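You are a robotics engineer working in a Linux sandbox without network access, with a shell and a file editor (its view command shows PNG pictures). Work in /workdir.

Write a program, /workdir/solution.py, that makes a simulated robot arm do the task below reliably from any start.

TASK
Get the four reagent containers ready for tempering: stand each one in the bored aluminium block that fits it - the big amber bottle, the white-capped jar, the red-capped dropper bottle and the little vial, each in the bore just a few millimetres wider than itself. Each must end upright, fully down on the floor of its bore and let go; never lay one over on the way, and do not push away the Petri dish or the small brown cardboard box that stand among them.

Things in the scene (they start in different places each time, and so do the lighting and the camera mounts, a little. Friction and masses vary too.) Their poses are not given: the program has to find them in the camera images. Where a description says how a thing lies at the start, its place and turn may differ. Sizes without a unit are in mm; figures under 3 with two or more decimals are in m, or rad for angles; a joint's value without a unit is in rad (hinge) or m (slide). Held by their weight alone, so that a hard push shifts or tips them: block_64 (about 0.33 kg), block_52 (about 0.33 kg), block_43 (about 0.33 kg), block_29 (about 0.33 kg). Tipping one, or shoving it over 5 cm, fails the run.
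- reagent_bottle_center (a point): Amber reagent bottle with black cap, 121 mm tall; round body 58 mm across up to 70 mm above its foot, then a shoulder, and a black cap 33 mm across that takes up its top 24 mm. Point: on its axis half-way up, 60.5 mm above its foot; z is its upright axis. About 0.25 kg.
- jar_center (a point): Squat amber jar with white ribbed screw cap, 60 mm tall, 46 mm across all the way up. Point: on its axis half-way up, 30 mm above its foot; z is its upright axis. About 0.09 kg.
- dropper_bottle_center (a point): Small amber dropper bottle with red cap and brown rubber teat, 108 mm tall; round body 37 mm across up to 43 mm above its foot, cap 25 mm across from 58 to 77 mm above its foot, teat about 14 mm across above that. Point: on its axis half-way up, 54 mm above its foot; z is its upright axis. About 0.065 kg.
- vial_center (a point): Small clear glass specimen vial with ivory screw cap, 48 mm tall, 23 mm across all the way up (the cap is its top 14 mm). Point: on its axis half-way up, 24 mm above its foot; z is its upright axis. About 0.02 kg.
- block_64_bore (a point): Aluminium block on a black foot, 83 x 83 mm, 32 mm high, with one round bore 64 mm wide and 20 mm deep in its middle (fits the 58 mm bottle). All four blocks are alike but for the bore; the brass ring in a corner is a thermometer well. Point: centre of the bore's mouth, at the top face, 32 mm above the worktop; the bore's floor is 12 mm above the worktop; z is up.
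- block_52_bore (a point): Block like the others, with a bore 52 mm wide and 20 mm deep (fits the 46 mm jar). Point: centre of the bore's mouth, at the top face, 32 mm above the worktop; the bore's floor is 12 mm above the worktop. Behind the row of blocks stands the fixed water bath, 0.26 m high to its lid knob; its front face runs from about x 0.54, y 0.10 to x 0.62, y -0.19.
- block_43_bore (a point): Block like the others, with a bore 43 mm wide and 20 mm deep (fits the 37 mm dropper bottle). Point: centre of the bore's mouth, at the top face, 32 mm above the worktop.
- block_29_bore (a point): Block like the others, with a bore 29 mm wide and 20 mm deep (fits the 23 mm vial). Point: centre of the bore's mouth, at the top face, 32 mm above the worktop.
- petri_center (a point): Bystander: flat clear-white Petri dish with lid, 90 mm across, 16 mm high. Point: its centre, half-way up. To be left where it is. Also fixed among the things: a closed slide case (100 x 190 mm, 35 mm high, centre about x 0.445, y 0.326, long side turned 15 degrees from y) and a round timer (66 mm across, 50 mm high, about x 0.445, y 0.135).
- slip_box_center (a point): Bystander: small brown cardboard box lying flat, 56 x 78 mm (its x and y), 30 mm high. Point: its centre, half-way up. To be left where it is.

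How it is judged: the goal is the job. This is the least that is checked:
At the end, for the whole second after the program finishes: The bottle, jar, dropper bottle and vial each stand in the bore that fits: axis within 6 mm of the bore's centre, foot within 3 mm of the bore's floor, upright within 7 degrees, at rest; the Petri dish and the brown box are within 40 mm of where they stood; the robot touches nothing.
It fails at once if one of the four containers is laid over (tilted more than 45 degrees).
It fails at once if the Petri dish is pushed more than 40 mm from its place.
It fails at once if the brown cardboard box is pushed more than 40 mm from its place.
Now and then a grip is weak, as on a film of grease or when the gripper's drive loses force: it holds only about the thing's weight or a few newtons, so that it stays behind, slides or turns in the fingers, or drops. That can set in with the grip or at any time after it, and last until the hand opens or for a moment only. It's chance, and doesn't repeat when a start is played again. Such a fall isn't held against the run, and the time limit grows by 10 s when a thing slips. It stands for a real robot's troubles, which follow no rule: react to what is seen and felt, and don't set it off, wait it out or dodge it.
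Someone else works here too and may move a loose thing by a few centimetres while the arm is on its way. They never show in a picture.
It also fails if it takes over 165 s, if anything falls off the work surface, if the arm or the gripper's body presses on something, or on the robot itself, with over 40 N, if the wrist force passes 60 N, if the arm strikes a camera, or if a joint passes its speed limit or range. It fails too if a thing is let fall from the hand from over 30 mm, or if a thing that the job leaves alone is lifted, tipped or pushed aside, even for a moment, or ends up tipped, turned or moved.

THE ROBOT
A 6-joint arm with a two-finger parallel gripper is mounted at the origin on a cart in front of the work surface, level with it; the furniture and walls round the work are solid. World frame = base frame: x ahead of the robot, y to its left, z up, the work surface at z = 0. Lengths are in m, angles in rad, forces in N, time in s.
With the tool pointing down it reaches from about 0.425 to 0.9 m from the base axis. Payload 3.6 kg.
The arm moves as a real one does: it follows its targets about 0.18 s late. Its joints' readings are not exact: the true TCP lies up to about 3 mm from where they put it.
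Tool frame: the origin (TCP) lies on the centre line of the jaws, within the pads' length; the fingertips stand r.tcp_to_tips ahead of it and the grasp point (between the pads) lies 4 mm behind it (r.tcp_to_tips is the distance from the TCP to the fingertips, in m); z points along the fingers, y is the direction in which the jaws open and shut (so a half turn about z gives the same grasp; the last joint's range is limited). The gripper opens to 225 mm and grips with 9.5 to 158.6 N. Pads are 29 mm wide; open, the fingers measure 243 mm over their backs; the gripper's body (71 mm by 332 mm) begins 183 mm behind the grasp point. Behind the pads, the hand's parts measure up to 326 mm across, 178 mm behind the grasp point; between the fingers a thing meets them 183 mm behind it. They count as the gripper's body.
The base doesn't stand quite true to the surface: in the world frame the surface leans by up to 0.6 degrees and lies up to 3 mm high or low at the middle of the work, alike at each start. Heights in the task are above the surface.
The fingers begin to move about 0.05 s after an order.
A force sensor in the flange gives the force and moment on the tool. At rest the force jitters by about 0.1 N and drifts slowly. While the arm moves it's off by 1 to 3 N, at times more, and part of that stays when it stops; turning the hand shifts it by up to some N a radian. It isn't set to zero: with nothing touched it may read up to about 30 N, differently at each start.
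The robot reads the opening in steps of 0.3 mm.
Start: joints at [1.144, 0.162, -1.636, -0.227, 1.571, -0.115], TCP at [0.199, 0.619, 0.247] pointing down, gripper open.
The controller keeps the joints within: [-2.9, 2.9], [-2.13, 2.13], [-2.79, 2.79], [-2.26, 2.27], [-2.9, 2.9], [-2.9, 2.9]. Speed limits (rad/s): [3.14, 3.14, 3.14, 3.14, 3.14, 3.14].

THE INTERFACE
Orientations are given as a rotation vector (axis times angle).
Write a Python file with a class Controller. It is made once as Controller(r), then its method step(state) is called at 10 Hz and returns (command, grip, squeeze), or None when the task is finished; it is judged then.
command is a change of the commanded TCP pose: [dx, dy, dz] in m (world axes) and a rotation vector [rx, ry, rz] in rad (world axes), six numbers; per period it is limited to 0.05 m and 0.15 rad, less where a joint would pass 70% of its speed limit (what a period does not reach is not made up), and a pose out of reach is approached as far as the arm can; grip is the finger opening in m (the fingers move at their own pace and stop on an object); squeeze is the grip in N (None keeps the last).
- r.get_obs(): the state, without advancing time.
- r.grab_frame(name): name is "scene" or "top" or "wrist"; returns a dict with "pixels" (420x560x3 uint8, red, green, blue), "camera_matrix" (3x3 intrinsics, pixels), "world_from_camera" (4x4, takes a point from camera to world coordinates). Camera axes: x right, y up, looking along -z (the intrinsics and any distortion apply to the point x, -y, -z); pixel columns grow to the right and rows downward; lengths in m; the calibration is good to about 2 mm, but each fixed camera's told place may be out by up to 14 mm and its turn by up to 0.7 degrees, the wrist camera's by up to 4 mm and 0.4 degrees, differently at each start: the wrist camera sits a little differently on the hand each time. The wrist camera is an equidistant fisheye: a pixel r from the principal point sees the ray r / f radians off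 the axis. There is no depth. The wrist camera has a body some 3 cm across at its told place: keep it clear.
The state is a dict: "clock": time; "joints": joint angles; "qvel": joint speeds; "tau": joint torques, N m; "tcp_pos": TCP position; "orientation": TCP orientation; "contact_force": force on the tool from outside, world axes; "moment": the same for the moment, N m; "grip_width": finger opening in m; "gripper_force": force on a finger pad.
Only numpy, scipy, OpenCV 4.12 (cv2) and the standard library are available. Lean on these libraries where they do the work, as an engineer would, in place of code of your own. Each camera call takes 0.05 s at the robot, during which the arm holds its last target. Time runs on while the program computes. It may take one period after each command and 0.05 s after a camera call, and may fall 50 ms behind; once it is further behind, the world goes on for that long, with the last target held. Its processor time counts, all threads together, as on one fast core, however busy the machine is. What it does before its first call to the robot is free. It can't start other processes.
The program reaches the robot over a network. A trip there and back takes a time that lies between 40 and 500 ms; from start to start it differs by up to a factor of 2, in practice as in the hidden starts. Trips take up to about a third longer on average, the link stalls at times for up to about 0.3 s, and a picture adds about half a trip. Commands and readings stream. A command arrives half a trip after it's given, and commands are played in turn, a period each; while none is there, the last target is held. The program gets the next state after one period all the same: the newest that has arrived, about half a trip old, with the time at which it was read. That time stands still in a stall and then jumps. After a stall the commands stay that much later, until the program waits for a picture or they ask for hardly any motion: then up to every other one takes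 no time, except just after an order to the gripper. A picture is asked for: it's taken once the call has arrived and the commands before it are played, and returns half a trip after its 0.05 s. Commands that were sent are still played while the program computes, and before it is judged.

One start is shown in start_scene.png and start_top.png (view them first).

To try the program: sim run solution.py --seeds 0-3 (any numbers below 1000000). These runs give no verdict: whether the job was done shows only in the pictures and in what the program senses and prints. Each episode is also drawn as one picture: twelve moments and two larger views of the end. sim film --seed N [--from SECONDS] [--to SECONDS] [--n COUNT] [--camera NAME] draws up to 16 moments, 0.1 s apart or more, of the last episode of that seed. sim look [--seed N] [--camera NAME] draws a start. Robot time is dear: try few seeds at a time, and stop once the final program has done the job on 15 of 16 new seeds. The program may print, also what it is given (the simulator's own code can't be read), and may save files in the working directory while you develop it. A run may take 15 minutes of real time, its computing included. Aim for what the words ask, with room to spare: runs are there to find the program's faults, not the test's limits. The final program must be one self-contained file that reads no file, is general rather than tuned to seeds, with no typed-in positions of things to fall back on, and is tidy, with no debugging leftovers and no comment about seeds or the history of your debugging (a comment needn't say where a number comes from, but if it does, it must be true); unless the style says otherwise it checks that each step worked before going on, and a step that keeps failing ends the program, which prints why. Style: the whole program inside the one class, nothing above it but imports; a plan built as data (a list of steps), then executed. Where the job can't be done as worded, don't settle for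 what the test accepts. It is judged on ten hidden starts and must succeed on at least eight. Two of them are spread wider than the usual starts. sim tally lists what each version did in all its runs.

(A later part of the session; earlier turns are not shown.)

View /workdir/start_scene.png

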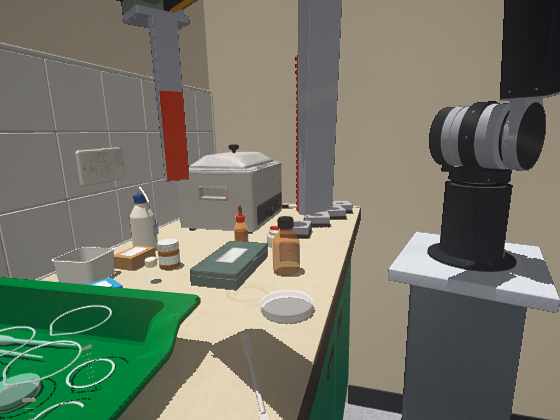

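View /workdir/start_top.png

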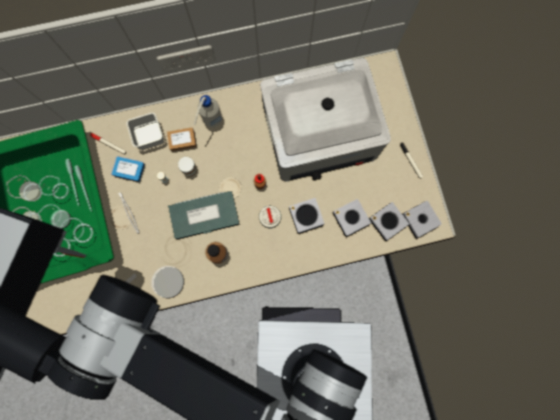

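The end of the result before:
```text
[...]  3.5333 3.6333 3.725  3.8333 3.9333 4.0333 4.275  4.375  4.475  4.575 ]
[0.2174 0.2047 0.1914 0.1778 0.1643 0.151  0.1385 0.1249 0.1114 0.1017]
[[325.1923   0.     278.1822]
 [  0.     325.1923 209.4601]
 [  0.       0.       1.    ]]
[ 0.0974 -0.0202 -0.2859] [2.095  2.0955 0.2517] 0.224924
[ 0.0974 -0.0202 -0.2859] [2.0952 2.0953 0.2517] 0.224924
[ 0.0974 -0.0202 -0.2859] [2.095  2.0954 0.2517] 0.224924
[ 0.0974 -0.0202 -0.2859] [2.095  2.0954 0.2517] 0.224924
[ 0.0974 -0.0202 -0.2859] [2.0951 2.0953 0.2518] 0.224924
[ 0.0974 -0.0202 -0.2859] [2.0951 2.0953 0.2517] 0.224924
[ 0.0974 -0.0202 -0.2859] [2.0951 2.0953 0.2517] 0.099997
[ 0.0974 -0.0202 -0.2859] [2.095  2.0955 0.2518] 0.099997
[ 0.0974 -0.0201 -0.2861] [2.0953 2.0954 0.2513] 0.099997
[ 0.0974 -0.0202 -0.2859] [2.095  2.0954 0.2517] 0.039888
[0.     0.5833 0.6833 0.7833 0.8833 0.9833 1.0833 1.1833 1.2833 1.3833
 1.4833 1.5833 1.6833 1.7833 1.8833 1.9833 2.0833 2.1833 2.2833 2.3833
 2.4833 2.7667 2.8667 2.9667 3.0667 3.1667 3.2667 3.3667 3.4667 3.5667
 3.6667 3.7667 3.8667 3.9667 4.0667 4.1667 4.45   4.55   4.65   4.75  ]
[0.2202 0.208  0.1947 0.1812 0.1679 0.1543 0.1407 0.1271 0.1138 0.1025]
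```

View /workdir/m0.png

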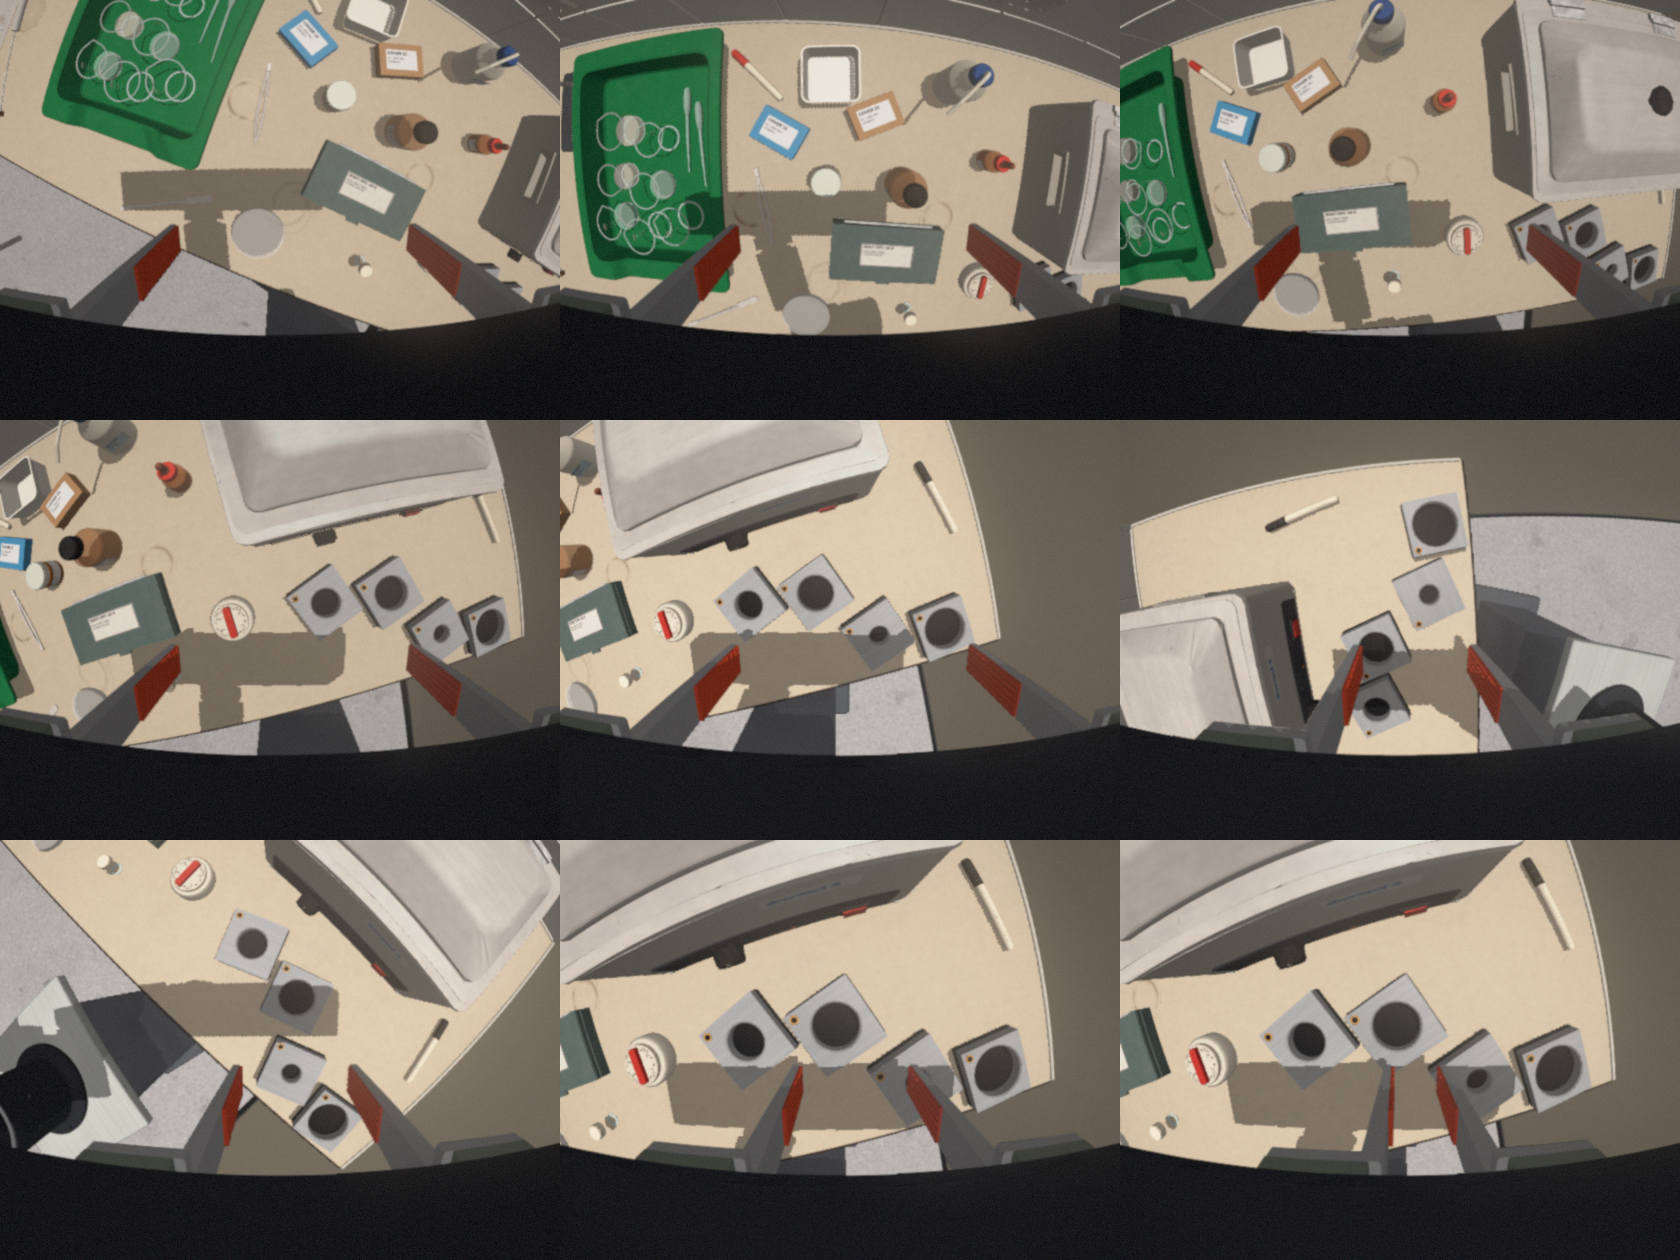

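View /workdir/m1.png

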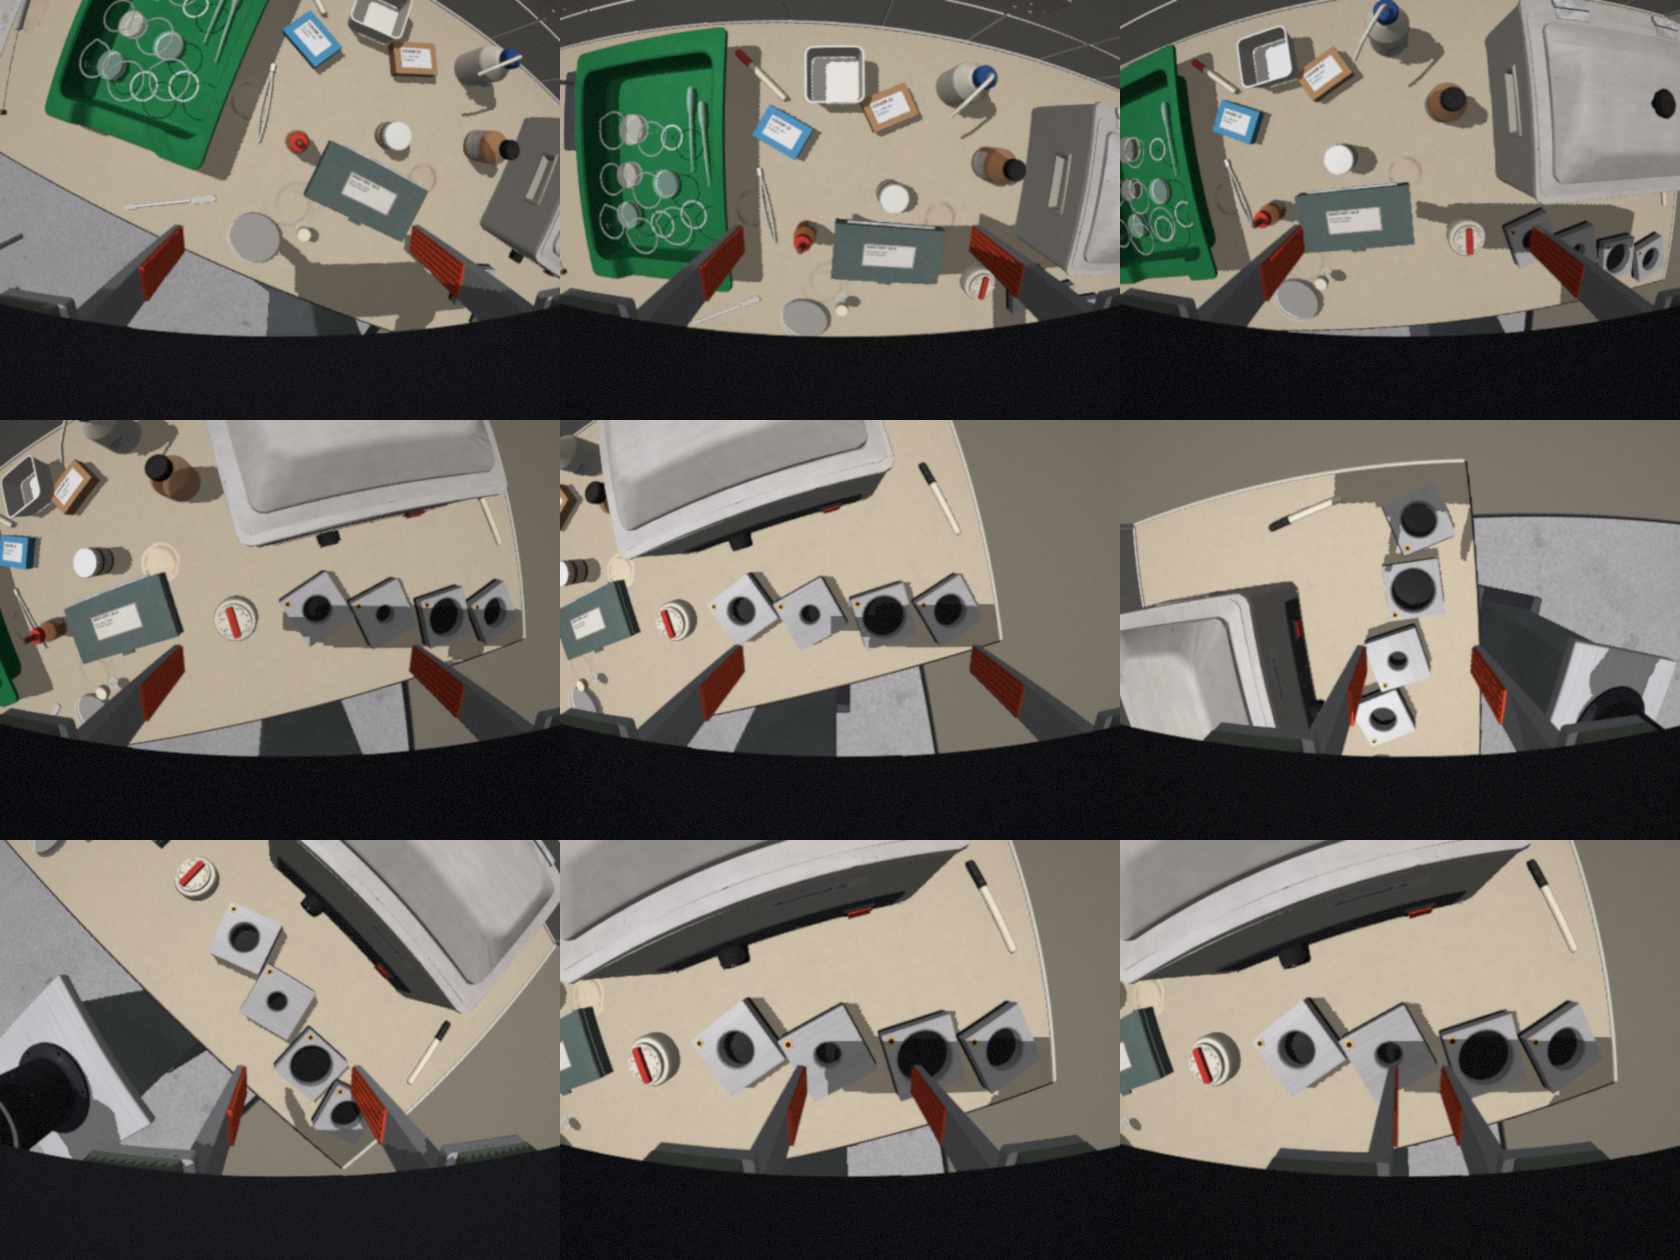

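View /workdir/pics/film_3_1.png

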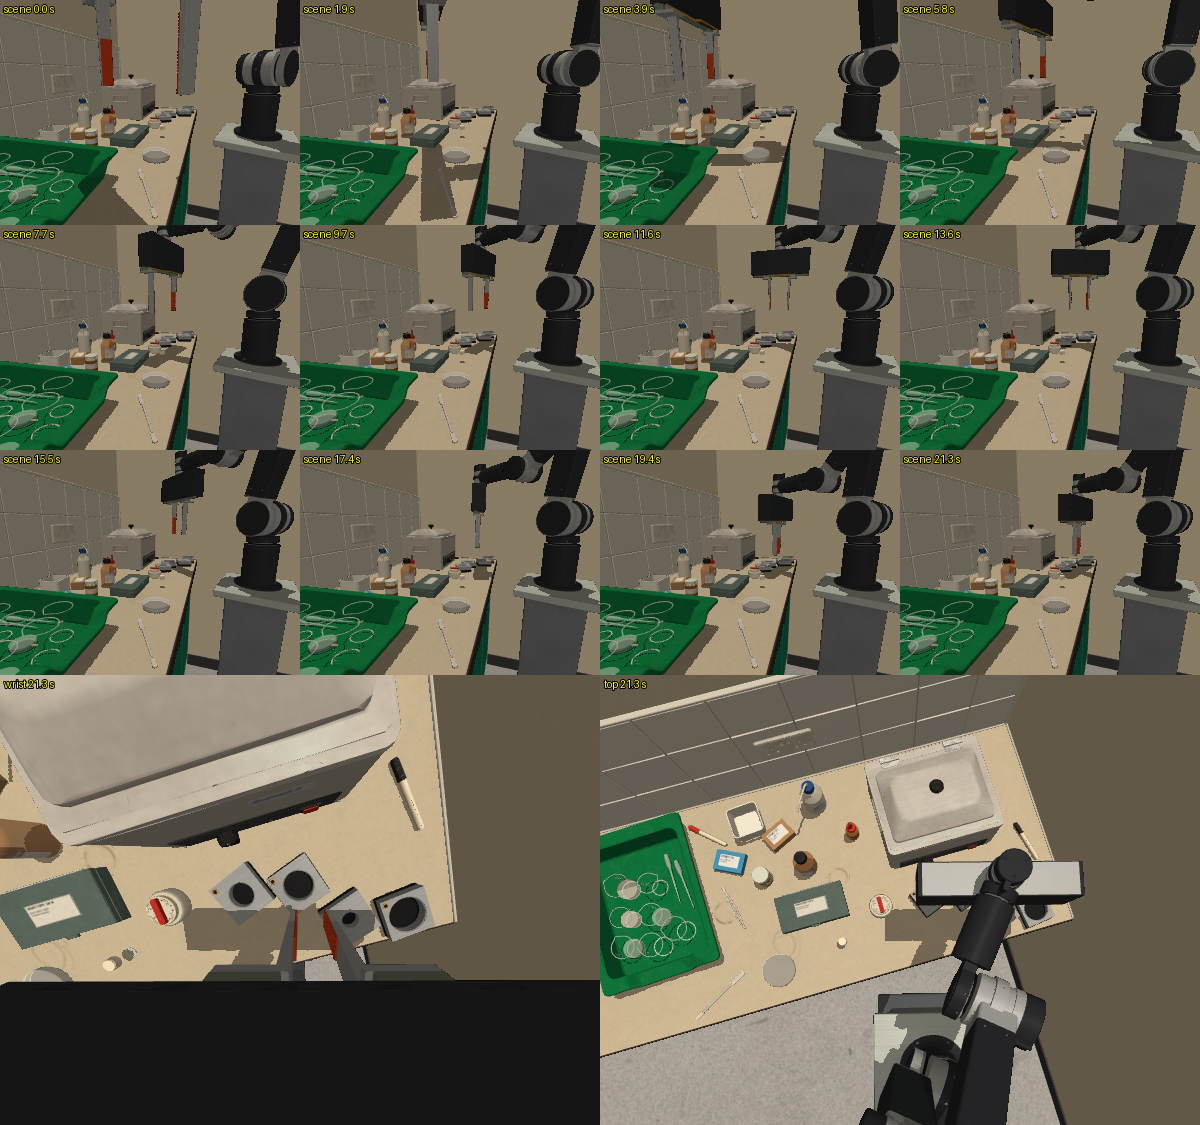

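```bash
cd /workdir; python3 -c "
import cv2,numpy as np,pickle
A=pickle.load(open('data/p1_1991.pkl','rb'))[1];B=pickle.load(open('data/p1_511.pkl','rb'))[1]
def c(V,i,x,y,w=140,h=105): return cv2.resize(V[i][1]['pixels'][y:y+h,x:x+w,::-1],(560,420),interpolation=cv2.INTER_CUBIC)
I=[c(A,3,320,70),c(A,3,420,50),c(A,3,320,210),c(B,3,230,180),c(B,4,220,210),c(B,4,350,50),c(A,3,90,210),c(B,10,130,160),c(B,10,290,160)]
cv2.imwrite('m.png',np.vstack([np.hstack(I[i*3:i*3+3]) for i in range(3)]))
"
```

View /workdir/m.png

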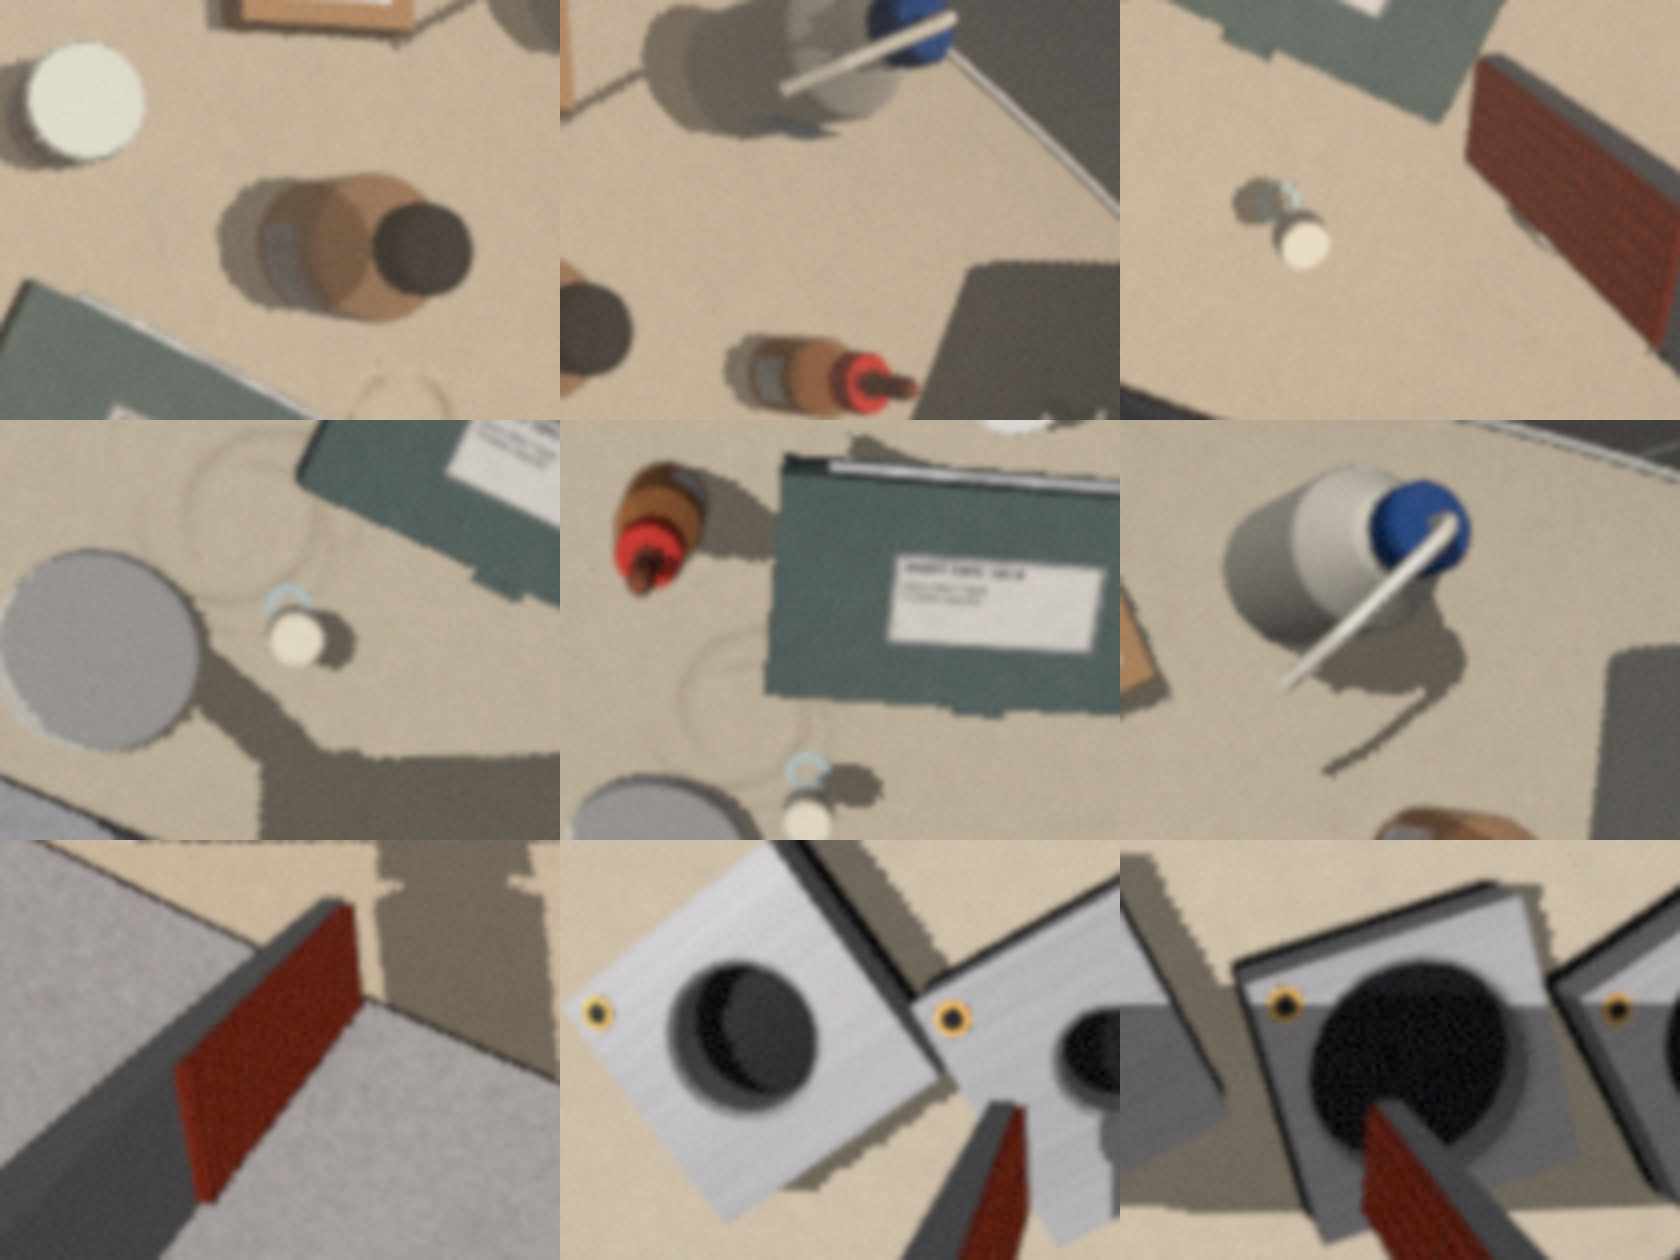

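```bash
cd /workdir; cat > dev/kin.py <<'E'
import pickle,numpy as np,cv2
log,V=pickle.load(open('data/p1_1991.pkl','rb'))
q=np.array([l['joints'] for l in log]);p=np.array([l['tcp_pos'] for l in log])
u=p[:,0]*np.cos(q[:,0])+p[:,1]*np.sin(q[:,0]); v=-p[:,0]*np.sin(q[:,0])+p[:,1]*np.cos(q[:,0])
print(v.mean(),v.std())
a=q[:,1];b=q[:,1]-q[:,2]
z=np.zeros_like(a);o=z+1
A=np.vstack([np.c_[np.sin(a),np.sin(b),o,z,np.cos(b)],np.c_[np.cos(a),np.cos(b),z,o,-np.sin(b)]])
x,res,*_=np.linalg.lstsq(A,np.r_[u,p[:,2]],rcond=None);print(x,np.sqrt(res/len(A)))
from scipy.optimize import fsolve
for zz in (.035,.05,.1,.2,.3):
  for r in (.34,.37,.40,.425):
    uu=np.sqrt(r*r-v.mean()**2)
    s=fsolve(lambda s:[x[0]*np.sin(s[0])+x[1]*np.sin(s[0]-s[1])+x[2]+x[4]*np.cos(s[0]-s[1])-uu,x[0]*np.cos(s[0])+x[1]*np.cos(s[0]-s[1])+x[3]-x[4]*np.sin(s[0]-s[1])-zz],[-.1,-2.4])
    print(zz,r,s.round(2),end=' | ')
  print()
def ray(f,px):
    K=f['camera_matrix'];d=(np.array(px)-K[:2,2])/K[0,0];t=np.linalg.norm(d)
    c=np.r_[d[0]/t*np.sin(t),-d[1]/t*np.sin(t),-np.cos(t)];T=f['world_from_camera'];return T[:3,3],T[:3,:3]@c
def tri(obs):
    A=np.zeros((3,3));b=np.zeros(3)
    for i,px in obs:
        o,d=ray(V[i][1],px);M=np.eye(3)-np.outer(d,d);A+=M;b+=M@o
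    return np.linalg.solve(A,b).round(3)
print('spout tip',tri([(3,(476,72.5)),(4,(387,113)),(5,(231,57))]))
print('spout top',tri([(3,(518,54)),(4,(431,73)),(5,(261,4))]))
print('blue cap',tri([(3,(508,55)),(4,(422,75)),(5,(262,10))]))
def ortho(f,z):
    xs=np.arange(1.0,.2,-.001);ys=np.arange(.7,-.4,-.001);X,Y=np.meshgrid(xs,ys,indexing='ij')
    T=f['world_from_camera'];K=f['camera_matrix'];c=(np.stack([X,Y,X*0+z],-1)-T[:3,3])@T[:3,:3]
    r=np.hypot(c[...,0],c[...,1]);t=np.arctan2(r,-c[...,2])/r*K[0,0]
    return cv2.remap(f['pixels'][...,::-1],(K[0,2]+t*c[...,0]).astype('f4'),(K[1,2]-t*c[...,1]).astype('f4'),1)
cv2.imwrite('m.png',np.vstack([np.hstack([ortho(V[4][1],0),ortho(V[5][1],.03)]),np.hstack([ortho(V[5][1],.19)//2+ortho(V[7][1],.19)//2,ortho(V[5][1],.17)//2+ortho(V[7][1],.17)//2])]))
E
python3 dev/kin.py
```

View /workdir/m.png

```text
0.07472028757697594 0.00014512421329335604
[ 0.42789664  0.34254523  0.24237501 -0.09991119 -0.00101603] [0.00067443]
0.035 0.34 [-0.26 -2.78] | 0.035 0.37 [-0.15 -2.73] | 0.035 0.4 [-0.07 -2.66] | 0.035 0.425 [-0.  -2.6] | 
0.05 0.34 [-0.33 -2.74] | 0.05 0.37 [-0.22 -2.69] | 0.05 0.4 [-0.13 -2.63] | 0.05 0.425 [-0.06 -2.58] | 
0.1 0.34 [-0.5  -2.61] | 0.1 0.37 [-0.38 -2.57] | 0.1 0.4 [-0.28 -2.52] | 0.1 0.425 [-0.21 -2.47] | 
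0.2 0.34 [-0.62 -2.34] | 0.2 0.37 [-0.53 -2.31] | 0.2 0.4 [-0.44 -2.27] | 0.2 0.425 [-0.36 -2.23] | 
0.3 0.34 [-0.62 -2.04] | 0.3 0.37 [-0.54 -2.02] | 0.3 0.4 [-0.46 -1.99] | 0.3 0.425 [-0.4  -1.96] | 
spout tip [0.677 0.351 0.131]
spout top [0.745 0.324 0.158]
blue cap [0.746 0.325 0.132]
```

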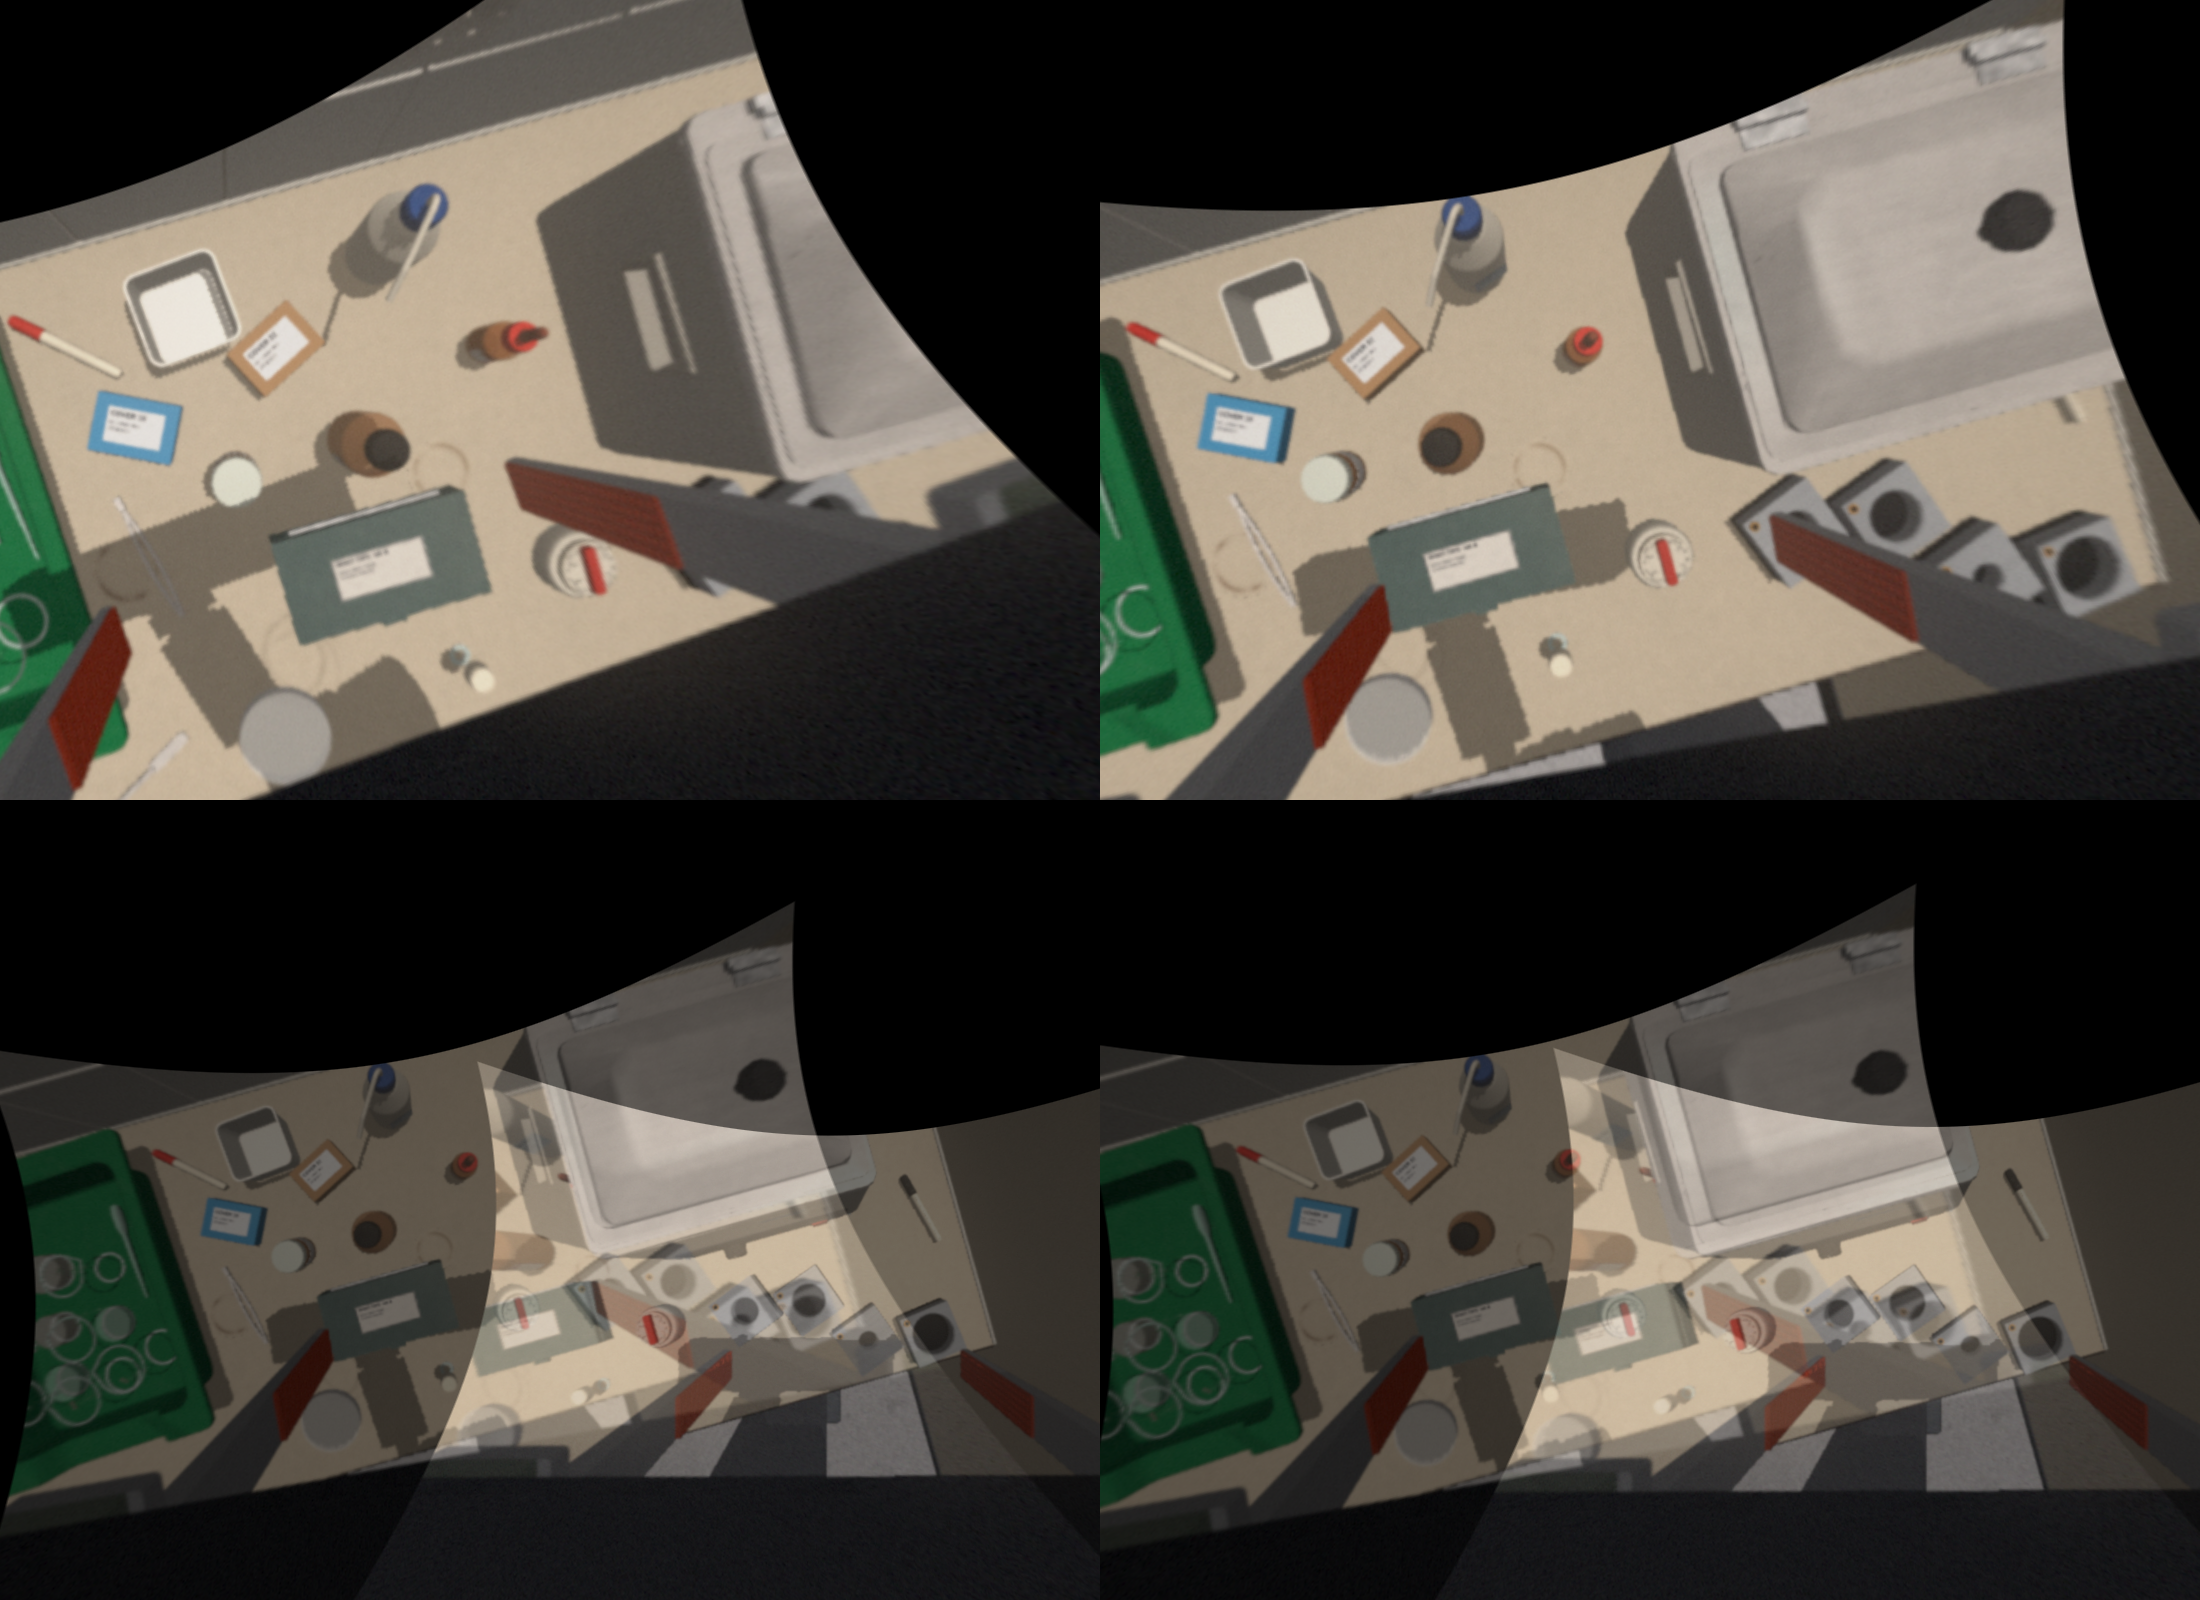

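```bash
cd /workdir; mkdir -p data/w; for s in 4 15 24 17 20 23 25 11 12 13 14 16; do f=$(sim look --seed $s --camera wrist | sed 's/picture: //'); mv $f data/w/$s.png; done; f=$(sim look --seed 15 --camera scene | sed 's/picture: //'); cp $f data/scene15.png; python3 -c "
import cv2,numpy as np
I=[cv2.imread(f'data/w/{s}.png') for s in (4,15,24,17,20,23,25,11)]
I.append(cv2.resize(cv2.imread('data/scene15.png')[120:260,130:317],(560,420),interpolation=2))
cv2.imwrite('m.png',np.vstack([np.hstack(I[i*3:i*3+3]) for i in range(3)]))"
cat >> dev/kin.py <<'E'
cv2.imwrite('m1.png',np.hstack([np.vstack([ortho(V[i][1],z)[100:550,450:1000] for i in (5,6,7)]) for z in (.17,.21,.23)]))
E
sed -i "s/^cv2.imwrite('m.png'.*//" dev/kin.py; python3 dev/kin.py >/dev/null
```

View /workdir/m.png

View /workdir/m1.png

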